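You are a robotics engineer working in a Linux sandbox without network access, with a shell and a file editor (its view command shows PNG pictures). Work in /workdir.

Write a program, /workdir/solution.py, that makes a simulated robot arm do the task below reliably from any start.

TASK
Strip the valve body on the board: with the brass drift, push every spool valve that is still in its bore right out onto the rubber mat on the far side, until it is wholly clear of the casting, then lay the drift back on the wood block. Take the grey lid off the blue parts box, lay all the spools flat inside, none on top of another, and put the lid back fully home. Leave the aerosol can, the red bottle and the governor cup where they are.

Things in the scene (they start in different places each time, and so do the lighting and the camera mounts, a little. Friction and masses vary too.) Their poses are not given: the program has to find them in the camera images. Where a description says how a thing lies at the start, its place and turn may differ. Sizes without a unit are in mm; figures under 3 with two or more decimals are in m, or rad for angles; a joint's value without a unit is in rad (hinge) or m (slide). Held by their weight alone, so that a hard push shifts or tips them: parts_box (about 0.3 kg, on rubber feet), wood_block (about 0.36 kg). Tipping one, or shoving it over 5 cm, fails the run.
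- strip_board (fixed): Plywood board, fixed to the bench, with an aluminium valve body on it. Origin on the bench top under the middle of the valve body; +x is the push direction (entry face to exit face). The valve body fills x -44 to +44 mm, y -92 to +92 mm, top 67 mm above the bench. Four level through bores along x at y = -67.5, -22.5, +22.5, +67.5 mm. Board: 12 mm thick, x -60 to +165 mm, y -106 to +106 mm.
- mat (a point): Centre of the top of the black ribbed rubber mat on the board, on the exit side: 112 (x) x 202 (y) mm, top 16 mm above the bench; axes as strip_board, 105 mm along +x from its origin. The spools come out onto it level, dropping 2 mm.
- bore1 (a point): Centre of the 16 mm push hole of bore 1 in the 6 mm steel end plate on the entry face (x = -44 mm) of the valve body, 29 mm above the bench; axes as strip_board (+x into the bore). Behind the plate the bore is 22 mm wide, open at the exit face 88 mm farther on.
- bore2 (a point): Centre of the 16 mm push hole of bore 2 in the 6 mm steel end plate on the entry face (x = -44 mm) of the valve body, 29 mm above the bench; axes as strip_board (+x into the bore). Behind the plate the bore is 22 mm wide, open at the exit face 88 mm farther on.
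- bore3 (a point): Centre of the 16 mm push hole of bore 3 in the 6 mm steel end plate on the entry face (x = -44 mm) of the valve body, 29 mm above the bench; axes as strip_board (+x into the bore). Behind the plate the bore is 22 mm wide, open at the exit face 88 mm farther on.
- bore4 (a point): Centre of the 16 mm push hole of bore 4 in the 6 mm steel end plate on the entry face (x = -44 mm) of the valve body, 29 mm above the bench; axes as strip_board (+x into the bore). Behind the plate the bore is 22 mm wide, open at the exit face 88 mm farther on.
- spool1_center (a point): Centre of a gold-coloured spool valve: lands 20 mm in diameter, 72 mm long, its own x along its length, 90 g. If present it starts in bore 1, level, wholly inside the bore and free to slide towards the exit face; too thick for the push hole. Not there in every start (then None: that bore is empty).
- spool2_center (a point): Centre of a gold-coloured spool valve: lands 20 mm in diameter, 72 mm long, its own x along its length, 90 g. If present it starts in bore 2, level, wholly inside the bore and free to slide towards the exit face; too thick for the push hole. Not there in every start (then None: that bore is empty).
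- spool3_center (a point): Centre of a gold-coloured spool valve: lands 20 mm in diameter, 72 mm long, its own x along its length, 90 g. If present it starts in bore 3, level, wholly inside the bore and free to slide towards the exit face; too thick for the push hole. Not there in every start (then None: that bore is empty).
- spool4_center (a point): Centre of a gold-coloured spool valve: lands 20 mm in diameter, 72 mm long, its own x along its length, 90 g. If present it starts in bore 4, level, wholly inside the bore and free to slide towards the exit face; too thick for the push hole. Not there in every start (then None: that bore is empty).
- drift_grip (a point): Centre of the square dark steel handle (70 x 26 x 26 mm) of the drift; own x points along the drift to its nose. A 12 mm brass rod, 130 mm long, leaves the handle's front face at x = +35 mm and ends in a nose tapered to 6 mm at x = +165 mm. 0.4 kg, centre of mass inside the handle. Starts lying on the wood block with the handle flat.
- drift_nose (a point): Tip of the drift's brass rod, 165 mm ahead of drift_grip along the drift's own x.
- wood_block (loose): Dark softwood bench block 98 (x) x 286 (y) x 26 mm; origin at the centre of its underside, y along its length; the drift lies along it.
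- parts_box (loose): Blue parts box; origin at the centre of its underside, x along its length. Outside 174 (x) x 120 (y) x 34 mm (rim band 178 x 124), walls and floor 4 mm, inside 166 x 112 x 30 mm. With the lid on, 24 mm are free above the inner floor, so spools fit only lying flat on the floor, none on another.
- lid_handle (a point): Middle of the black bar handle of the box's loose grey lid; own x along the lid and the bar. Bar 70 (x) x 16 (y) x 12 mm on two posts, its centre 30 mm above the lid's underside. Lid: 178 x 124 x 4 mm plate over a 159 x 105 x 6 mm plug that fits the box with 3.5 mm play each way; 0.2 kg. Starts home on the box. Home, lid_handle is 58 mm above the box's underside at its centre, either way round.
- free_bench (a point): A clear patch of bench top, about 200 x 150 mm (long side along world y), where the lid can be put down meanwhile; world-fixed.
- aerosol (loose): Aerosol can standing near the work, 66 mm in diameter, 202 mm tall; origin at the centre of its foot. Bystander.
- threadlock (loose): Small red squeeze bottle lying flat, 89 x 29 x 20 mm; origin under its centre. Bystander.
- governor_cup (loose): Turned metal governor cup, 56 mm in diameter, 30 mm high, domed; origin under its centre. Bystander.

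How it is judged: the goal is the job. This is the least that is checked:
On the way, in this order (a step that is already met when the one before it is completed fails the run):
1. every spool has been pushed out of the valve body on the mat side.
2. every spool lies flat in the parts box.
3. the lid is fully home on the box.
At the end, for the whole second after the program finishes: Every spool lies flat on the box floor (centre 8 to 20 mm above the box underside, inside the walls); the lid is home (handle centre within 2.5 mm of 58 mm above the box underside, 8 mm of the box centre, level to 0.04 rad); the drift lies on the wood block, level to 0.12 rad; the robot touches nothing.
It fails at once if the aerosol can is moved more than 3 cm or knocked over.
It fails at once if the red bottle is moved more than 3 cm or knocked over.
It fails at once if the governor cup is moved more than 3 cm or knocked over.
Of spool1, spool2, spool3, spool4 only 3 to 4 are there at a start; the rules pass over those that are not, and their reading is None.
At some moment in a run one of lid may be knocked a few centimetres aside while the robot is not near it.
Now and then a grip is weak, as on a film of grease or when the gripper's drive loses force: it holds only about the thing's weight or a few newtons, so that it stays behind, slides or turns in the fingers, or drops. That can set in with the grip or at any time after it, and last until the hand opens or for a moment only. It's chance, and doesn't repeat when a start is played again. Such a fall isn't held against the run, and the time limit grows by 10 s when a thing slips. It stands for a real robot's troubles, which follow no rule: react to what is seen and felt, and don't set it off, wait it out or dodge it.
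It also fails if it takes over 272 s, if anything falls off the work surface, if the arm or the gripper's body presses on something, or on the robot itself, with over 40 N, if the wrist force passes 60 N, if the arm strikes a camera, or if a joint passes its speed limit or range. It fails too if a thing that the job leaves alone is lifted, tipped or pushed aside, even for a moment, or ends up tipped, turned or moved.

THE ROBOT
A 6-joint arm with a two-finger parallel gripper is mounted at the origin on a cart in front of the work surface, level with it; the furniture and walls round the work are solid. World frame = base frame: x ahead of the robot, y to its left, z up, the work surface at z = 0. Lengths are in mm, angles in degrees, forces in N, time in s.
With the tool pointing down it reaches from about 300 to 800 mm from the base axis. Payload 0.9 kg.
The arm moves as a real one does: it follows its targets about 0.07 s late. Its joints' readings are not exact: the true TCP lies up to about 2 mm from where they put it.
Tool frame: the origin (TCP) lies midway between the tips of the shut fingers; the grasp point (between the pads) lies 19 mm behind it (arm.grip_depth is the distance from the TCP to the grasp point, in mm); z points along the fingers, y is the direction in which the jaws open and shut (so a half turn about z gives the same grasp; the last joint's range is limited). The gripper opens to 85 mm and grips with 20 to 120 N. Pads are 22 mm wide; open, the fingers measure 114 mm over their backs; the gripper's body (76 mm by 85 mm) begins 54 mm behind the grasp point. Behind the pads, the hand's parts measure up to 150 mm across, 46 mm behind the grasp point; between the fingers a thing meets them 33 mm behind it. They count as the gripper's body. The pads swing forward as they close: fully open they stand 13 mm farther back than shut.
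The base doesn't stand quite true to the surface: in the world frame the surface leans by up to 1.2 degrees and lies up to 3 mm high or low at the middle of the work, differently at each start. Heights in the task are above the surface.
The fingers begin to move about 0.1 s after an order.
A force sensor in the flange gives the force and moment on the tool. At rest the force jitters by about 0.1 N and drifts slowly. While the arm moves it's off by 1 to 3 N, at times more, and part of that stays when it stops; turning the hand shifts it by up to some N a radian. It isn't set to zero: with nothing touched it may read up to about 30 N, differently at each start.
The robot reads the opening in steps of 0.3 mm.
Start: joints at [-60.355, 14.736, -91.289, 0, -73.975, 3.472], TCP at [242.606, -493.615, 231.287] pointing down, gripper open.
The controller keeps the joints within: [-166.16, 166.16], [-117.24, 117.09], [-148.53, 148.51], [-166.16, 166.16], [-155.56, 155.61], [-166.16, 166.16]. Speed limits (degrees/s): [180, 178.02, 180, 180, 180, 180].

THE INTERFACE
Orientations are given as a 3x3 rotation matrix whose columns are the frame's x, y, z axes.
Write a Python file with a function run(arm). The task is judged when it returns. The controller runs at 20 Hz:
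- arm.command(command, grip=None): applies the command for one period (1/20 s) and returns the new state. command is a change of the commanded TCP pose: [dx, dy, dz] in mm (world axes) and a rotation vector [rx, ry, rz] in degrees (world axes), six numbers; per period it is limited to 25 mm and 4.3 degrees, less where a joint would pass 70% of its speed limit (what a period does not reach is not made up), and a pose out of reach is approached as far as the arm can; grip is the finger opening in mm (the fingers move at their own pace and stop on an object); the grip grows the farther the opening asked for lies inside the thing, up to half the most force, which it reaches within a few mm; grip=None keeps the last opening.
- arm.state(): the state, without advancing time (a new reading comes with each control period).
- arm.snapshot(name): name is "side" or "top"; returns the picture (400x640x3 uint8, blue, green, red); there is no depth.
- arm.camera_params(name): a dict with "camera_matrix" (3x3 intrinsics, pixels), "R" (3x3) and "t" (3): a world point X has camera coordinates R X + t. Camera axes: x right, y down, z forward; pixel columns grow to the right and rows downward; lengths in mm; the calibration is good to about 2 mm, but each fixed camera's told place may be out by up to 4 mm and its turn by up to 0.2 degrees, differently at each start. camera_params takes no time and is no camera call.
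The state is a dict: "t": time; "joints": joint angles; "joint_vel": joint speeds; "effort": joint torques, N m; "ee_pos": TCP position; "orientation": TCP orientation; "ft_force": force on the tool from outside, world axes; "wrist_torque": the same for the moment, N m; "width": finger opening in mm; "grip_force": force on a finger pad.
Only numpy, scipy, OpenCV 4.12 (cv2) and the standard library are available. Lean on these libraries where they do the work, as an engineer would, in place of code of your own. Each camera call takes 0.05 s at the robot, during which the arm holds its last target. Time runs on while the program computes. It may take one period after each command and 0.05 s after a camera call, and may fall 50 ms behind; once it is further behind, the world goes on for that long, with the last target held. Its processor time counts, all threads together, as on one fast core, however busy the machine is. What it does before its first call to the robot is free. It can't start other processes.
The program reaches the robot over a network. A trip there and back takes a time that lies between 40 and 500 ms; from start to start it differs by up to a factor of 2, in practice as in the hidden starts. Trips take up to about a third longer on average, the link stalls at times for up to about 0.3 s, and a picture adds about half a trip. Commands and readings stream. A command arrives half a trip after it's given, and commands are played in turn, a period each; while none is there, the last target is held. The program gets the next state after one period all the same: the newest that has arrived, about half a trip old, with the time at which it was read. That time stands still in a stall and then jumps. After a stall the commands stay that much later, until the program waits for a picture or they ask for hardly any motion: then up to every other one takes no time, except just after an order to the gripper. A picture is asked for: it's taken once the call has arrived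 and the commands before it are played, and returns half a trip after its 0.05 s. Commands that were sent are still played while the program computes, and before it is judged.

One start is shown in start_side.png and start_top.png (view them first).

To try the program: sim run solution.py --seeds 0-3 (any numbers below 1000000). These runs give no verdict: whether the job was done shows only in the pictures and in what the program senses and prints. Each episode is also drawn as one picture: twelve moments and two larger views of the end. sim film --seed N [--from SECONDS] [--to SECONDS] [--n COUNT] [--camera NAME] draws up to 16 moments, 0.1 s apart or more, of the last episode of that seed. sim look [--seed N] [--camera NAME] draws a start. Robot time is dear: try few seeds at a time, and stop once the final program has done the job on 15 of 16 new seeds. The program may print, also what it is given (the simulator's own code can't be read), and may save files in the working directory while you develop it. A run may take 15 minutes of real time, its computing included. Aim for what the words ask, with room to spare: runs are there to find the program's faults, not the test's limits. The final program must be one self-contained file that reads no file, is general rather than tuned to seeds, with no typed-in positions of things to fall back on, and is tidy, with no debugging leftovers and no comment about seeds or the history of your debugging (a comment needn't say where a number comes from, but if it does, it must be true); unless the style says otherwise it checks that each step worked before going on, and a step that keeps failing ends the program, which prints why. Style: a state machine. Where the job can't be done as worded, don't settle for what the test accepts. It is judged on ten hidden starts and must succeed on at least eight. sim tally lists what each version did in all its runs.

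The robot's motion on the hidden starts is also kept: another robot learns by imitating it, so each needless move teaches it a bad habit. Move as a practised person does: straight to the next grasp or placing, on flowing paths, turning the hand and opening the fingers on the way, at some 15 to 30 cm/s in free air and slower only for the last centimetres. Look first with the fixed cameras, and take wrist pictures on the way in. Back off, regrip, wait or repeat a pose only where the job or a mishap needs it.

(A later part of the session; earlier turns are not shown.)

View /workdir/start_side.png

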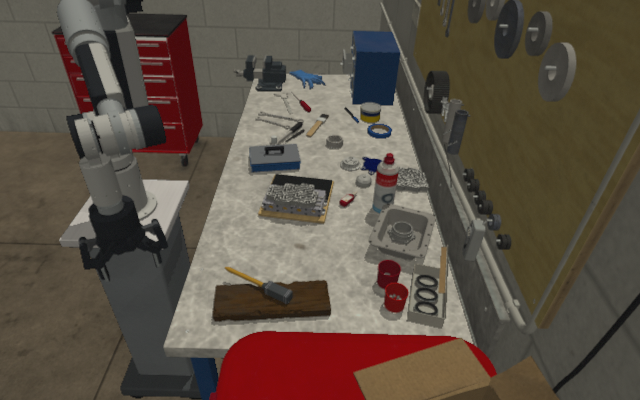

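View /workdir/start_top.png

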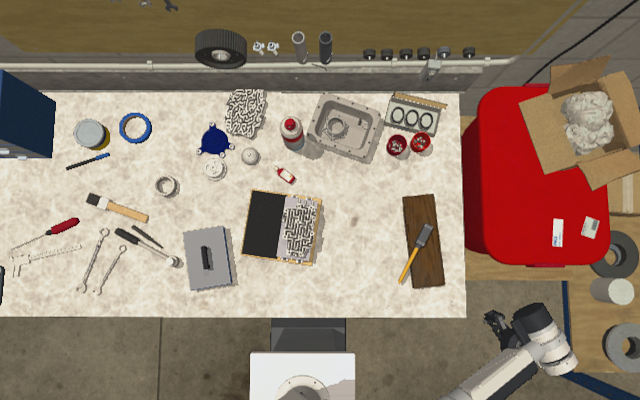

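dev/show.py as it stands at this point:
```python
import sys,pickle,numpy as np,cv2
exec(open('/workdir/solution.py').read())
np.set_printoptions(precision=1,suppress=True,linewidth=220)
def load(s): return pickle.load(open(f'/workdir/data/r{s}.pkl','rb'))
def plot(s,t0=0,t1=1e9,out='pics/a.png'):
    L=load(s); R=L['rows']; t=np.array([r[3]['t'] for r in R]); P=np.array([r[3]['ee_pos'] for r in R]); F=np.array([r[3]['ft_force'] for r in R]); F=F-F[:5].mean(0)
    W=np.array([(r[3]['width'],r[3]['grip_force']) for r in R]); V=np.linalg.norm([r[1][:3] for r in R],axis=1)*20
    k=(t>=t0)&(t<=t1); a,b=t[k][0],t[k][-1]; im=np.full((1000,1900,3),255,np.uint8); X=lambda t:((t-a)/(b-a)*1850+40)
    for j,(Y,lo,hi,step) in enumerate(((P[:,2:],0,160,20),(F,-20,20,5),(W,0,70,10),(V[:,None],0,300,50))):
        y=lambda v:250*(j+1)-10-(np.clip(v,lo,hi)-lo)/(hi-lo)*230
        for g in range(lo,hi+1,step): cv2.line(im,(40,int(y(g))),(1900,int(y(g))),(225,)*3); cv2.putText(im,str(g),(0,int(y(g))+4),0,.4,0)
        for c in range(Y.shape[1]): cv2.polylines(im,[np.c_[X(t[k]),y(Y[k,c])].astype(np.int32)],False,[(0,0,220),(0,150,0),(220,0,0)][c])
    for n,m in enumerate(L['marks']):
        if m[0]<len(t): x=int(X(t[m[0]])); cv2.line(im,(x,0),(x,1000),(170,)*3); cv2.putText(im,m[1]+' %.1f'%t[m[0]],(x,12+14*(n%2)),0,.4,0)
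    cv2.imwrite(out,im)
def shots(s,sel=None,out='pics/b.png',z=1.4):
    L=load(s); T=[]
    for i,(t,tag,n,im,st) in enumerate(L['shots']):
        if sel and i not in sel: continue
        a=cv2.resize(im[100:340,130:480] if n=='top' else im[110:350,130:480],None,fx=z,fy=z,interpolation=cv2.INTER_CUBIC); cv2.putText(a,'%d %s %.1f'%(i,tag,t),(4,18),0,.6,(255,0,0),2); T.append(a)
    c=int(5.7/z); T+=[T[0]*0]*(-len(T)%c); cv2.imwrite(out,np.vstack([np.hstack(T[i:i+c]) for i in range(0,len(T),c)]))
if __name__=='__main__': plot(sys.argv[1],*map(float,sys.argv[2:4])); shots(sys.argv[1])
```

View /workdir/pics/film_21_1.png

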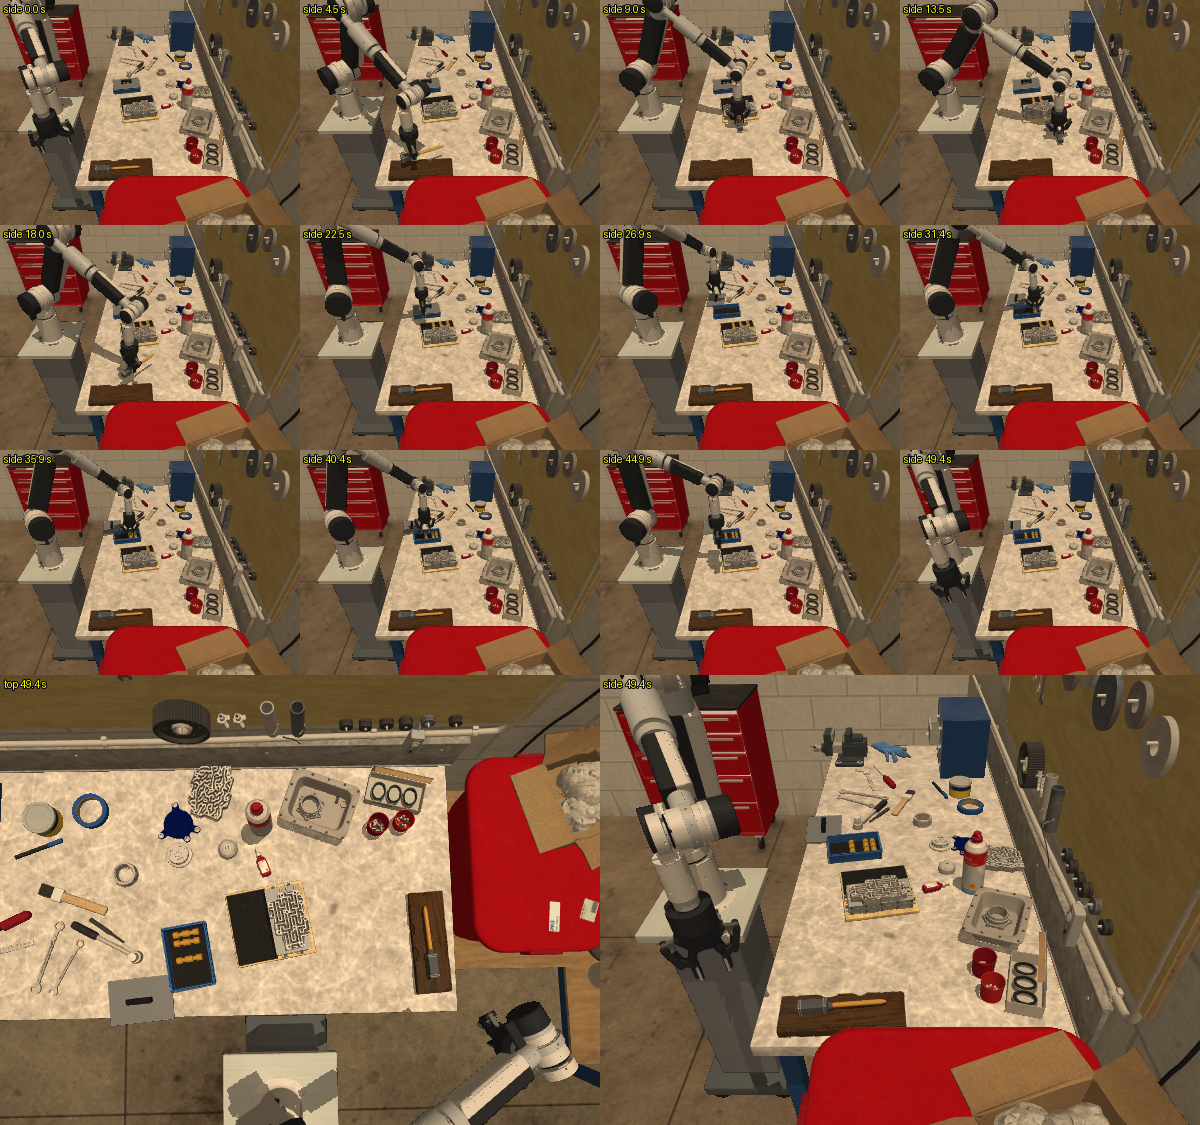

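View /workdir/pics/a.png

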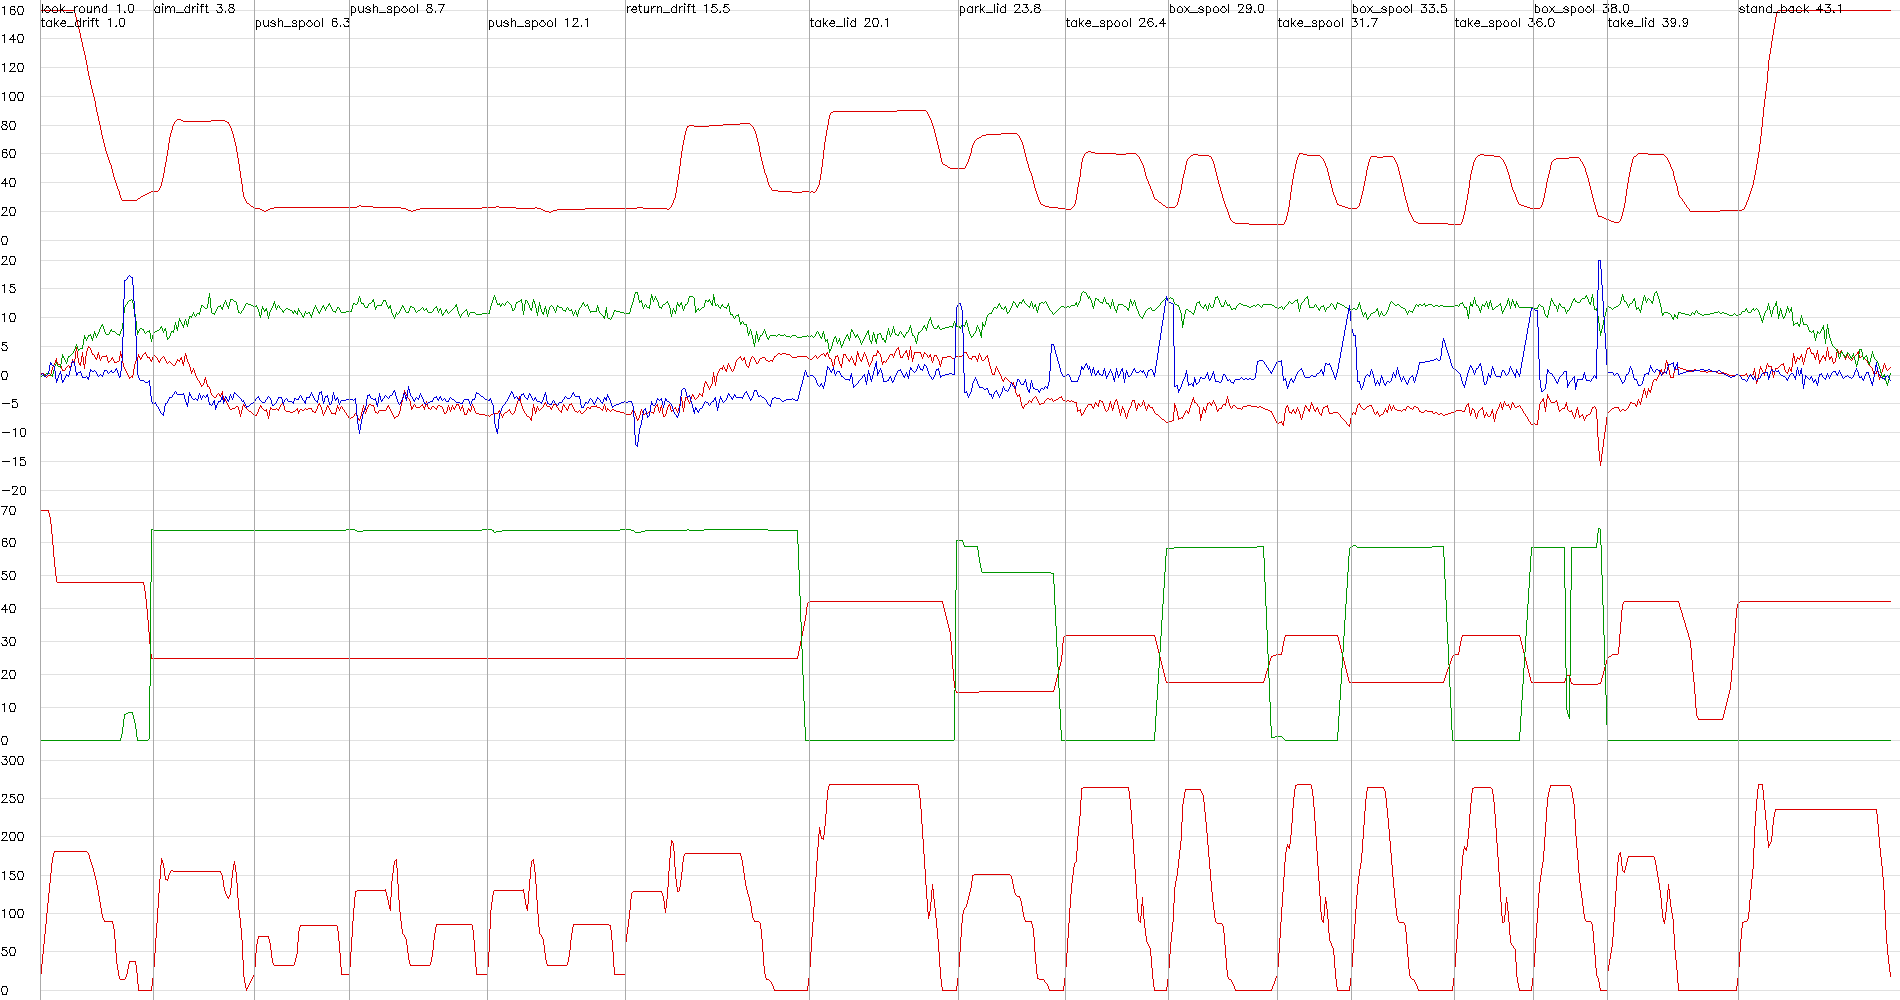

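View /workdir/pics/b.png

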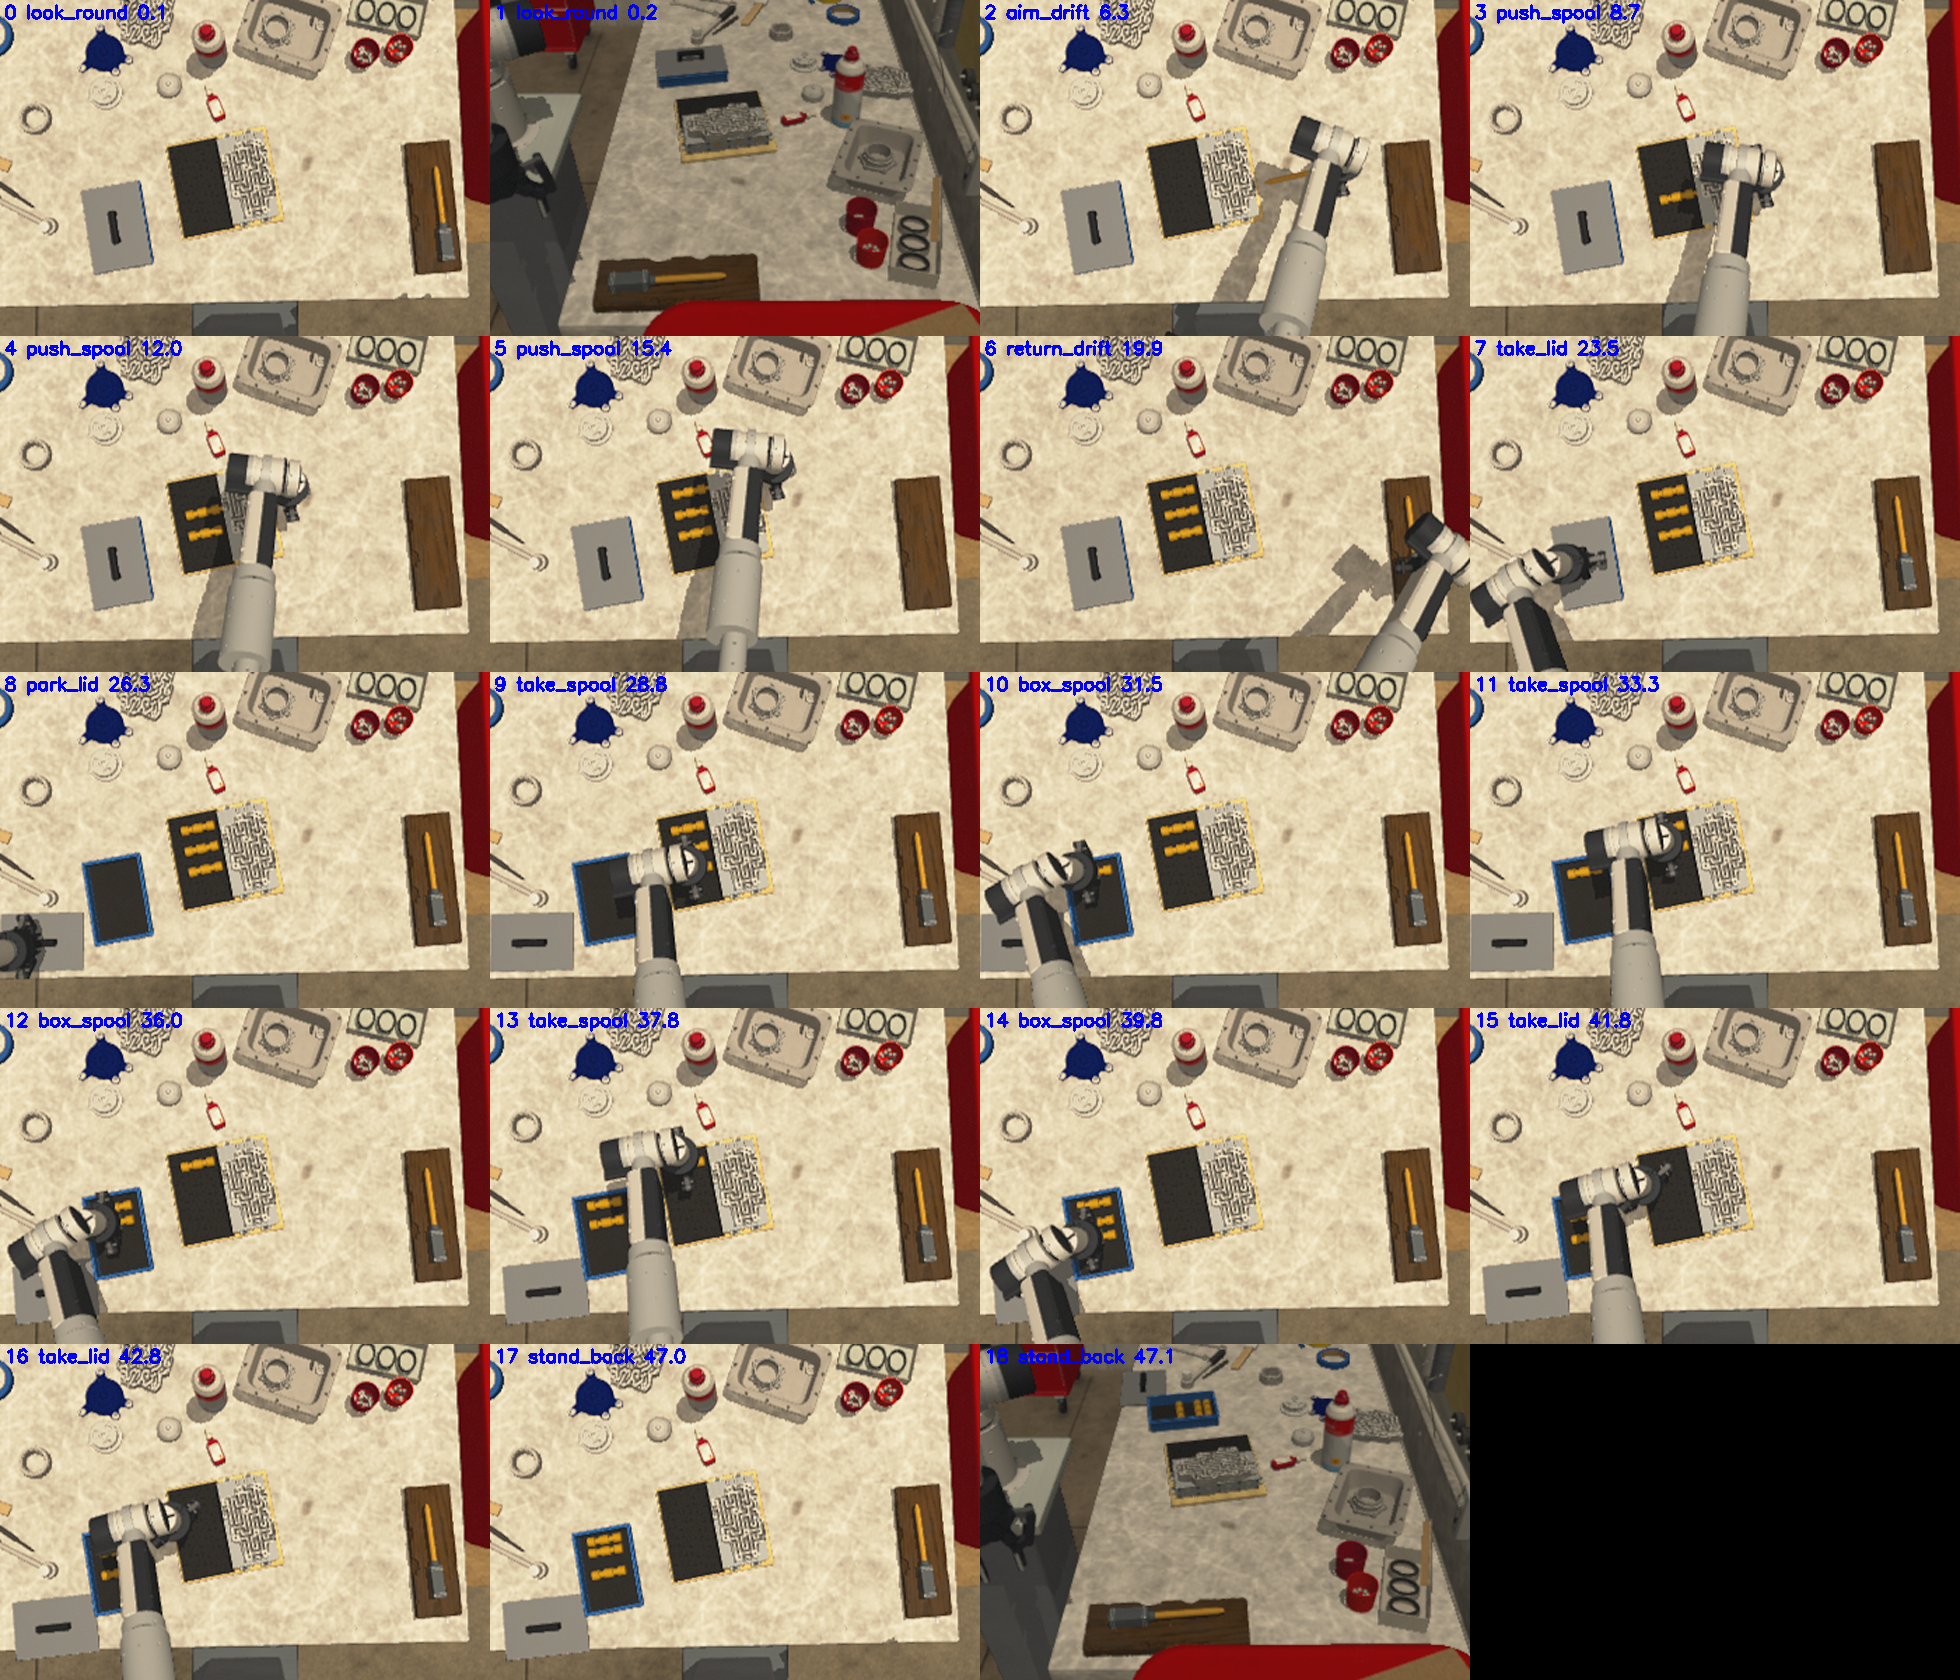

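```bash
cd /workdir; cat > dev/t_kin.py <<'E'
exec(open('dev/show.py').read().split("if __name__")[0])
L=load(1); J=np.radians([r[3]['joints'] for r in L['rows']]); P=np.array([r[3]['ee_pos'] for r in L['rows']]); Z=np.array([r[3]['orientation'][:,2] for r in L['rows']])
r=P[:,0]*np.cos(J[:,0])+P[:,1]*np.sin(J[:,0]); zr=Z[:,0]*np.cos(J[:,0])+Z[:,1]*np.sin(J[:,0]); f=J[:,1]-J[:,2]; o=0*r
A=np.r_[np.c_[np.sin(J[:,1]),np.sin(f),np.cos(f),zr,o,o+1],np.c_[np.cos(J[:,1]),np.cos(f),-np.sin(f),Z[:,2],o+1,o]]
x,res,*_=np.linalg.lstsq(A,np.r_[r,P[:,2]],rcond=None); print(x,res, np.ptp(-P[:,0]*np.sin(J[:,0])+P[:,1]*np.cos(J[:,0])))
for i in (7,14,17):
    t,tag,n,im,st=L['shots'][i]; m=[m for m in L['marks']][-1]; c=Camera(L['p']['top']); c.mount(m[5][:6]*Survey.PRIOR[:6],m[3]); top=Picture(c,im,m[2]['whites']['top'])
    step=4; area=REACH; z=14
    grey = top.plan("grey", z + 10, area, step)
    slope = np.clip(np.hypot(*np.gradient(grey)) / 0.06, 0, 1)
    bar = np.log(np.clip(top.plan("grey", z + BAR_Z + 4, area, step), 0.22, 0.7))
    layers = [(slope, ring(89, 62, -1.5, 1.5, 1) + ring(62, 36, 0, 16, -1)),(bar, [(-32, 32, -5, 5, -1)] + ring(35, 8, 10, 24, 1))]
    print(np.array(search(layers, area, step, half_turn(5)))*[1,1,1,10])
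R=L['rows']
for k in range(len(R)):
    if 38.5<R[k][3]['t']<39.9 or 23.6<R[k][3]['t']<24.6: s=R[k][3]; print('%.2f'%s['t'],s['ee_pos'],s['width'],round(s['grip_force'],1),s['ft_force'],s['wrist_torque']*100)
E
python3 dev/t_kin.py
```

```text
[409.7 464.2   0.4 292.2 256.   -1.1] [69.8] 6.339512408756661
[422.  256.    0.2  15.5]
[250.  340.    0.9   9.6]
[306.  384.    1.7  19.5]
23.63 [425.7 256.   49.6] 23.639 0.0 [ 4.2 -3.4 -5.2] [-1.2  5.1 -5.3]
23.68 [425.7 256.   49.6] 16.271 0.1 [ 4.2 -2.5 -5.1] [ 1.4  5.7 -4.3]
23.73 [425.8 256.1  49.7] 14.428999999999998 60.7 [ 4.5 -3.3  6.3] [-0.9  6.1 -2.1]
23.78 [425.8 256.1  49.7] 14.428999999999998 60.7 [ 4.5 -3.1  7.1] [ 0.4 10.2 -2.5]
23.83 [425.8 256.1  49.7] 14.428999999999998 60.7 [ 4.5 -3.6  7.2] [ 0.6 10.5 -3.6]
23.88 [425.8 256.1  49.8] 14.428999999999998 60.6 [ 4.8 -3.1  5.5] [ 2.8  5.2 -2.7]
23.93 [425.6 256.   50. ] 14.428999999999998 59.0 [ 5.3 -3.4 -8.3] [ 2.6 -1.5 -5.4]
23.98 [424.4 255.3  51.9] 14.428999999999998 59.0 [ 5.3 -2.3 -8.1] [ 1.4  3.1 -4.8]
24.02 [422.9 254.3  55.6] 14.428999999999998 59.0 [ 4.4 -3.8 -9.2] [-10.5   9.2  -5.2]
24.08 [422.2 255.9  61.7] 14.428999999999998 59.0 [ 4.1 -5.3 -8.2] [-11.6   4.6  -6.4]
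24.12 [421.6 259.   65.6] 14.428999999999998 59.0 [ 4.5 -5.1 -6.8] [-6.7 -0.2 -6.3]
24.18 [419.3 265.   69.3] 14.428999999999998 59.0 [ 4.6 -4.3 -5.7] [-5.4  1.3 -5.2]
24.23 [416.1 271.1  70.6] 14.428999999999998 59.0 [ 3.7 -3.1 -6.6] [-3.8  1.9 -5.8]
24.28 [412.3 277.7  71.1] 14.735999999999999 54.5 [ 5.2 -4.1 -7.5] [-3.   6.2 -6.3]
24.33 [408.5 284.6  71.7] 14.735999999999999 51.6 [ 4.2 -5.2 -7.4] [-1.8  6.2 -5.1]
24.38 [405.5 290.3  72.4] 14.735999999999999 50.9 [ 3.9 -2.6 -7.5] [-2.5  5.3 -3.5]
24.43 [402.  297.2  73. ] 14.735999999999999 50.9 [ 4.1 -3.4 -7.9] [-2.3  5.3 -4.6]
24.48 [397.9 305.   73.4] 14.735999999999999 50.8 [ 4.8 -1.3 -7.6] [-2.4  6.3 -5. ]
24.53 [394.2 311.6  73.5] 14.735999999999999 50.8 [ 3.1 -1.1 -8.7] [-3.1  5.1 -3.8]
24.58 [390.5 318.2  73.5] 14.735999999999999 50.8 [ 2.1 -1.  -8.6] [-4.4  7.  -3.8]
38.52 [549.4 110.5  56.2] 17.499000000000002 58.6 [-3.4  0.3 -5.7] [-10.    3.2   7.2]
38.57 [539.7 120.4  56.8] 17.499000000000002 58.6 [-3.1  0.1 -6.4] [-7.5  2.9  7.5]
38.61 [531.9 128.8  56.7] 17.499000000000002 58.6 [-3.5 -0.7 -6.8] [-6.6  2.3  5.7]
38.66 [522.6 138.7  56.7] 17.499000000000002 58.6 [-5.1  0.7 -5.7] [-7.2  2.8  8.6]
38.72 [512.  150.2  56.7] 17.499000000000002 58.6 [-4.5 -0.1 -5.2] [-8.2  2.7  6. ]
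38.77 [502.9 159.9  56.8] 17.499000000000002 58.6 [-4.5  0.  -4.6] [-8.3  2.7  6.8]
38.82 [493.9 169.6  56.9] 19.340999999999998 10.0 [-3.3 -1.1 -4.7] [-7.5  1.6  7.1]
38.86 [486.4 177.7  57. ] 19.648 8.5 [-4.6 -0.5 -7.4] [-8.7  2.3  7. ]
38.91 [477.4 187.4  57.2] 19.648 6.7 [-5.  -0.3 -6.6] [-7.8  2.4  7.2]
38.96 [468.4 197.2  57.3] 17.192 58.6 [-4.8  0.5 -6.2] [-7.1  2.   6.6]
39.02 [457.8 208.6  57.4] 16.884999999999998 58.6 [-6.2  1.5 -5.5] [-6.8  2.7  7. ]
39.06 [450.3 216.8  57.5] 16.884999999999998 58.6 [-5.7  1.1 -7.7] [-8.   3.3  6.6]
39.11 [441.7 226.3  57.3] 16.884999999999998 58.6 [-4.3  0.9 -6.1] [-5.5  4.7  6.5]
39.16 [434.  235.1  56.4] 16.884999999999998 58.6 [-6.   0.8 -6.1] [-3.8  6.9  7.3]
39.21 [427.5 242.6  54.1] 16.884999999999998 58.6 [-5.6  1.5 -6. ] [-2.2  6.   6.9]
39.26 [422.7 248.5  51.4] 16.884999999999998 58.6 [-6.5  1.5 -4.8] [-2.8 10.4  8.4]
39.32 [419.7 253.   46.6] 16.884999999999998 58.6 [-5.6  2.1 -6.2] [-0.   8.7  5.5]
39.36 [418.6 254.   42. ] 16.884999999999998 58.6 [-5.5  1.3 -6.1] [-3.3  6.8  7. ]
39.41 [418.  253.8  36.3] 16.884999999999998 58.6 [-5.4  0.5 -6.5] [-7.5  4.3  7.3]
39.46 [417.5 253.5  30.7] 16.884999999999998 58.6 [-4.3  2.2 -5.8] [-7.4  2.6  7.5]
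39.51 [417.2 253.4  25.5] 16.884999999999998 58.6 [-4.1 -0.3 -5.4] [-7.2  2.2  5.9]
39.56 [417.  253.3  20.6] 16.884999999999998 58.6 [-4.6 -0.2 -5.8] [-6.1  1.7  7. ]
39.62 [417.  253.2  16.3] 17.192 64.3 [-10.9  -1.9  39.6] [-64.9 156.4   6.9]
39.66 [417.3 253.3  16. ] 17.192 64.2 [-14.3  -4.9  49.2] [-133.6  212.7    7.7]
39.85 [418.2 253.8  14.6] 24.867 0.0 [-5.3  0.3 -4.8] [-4.2 -0.3  8.9]
39.85 [418.2 253.8  14.6] 24.867 0.0 [-5.3  0.3 -4.8] [-4.2 -0.3  8.9]
```

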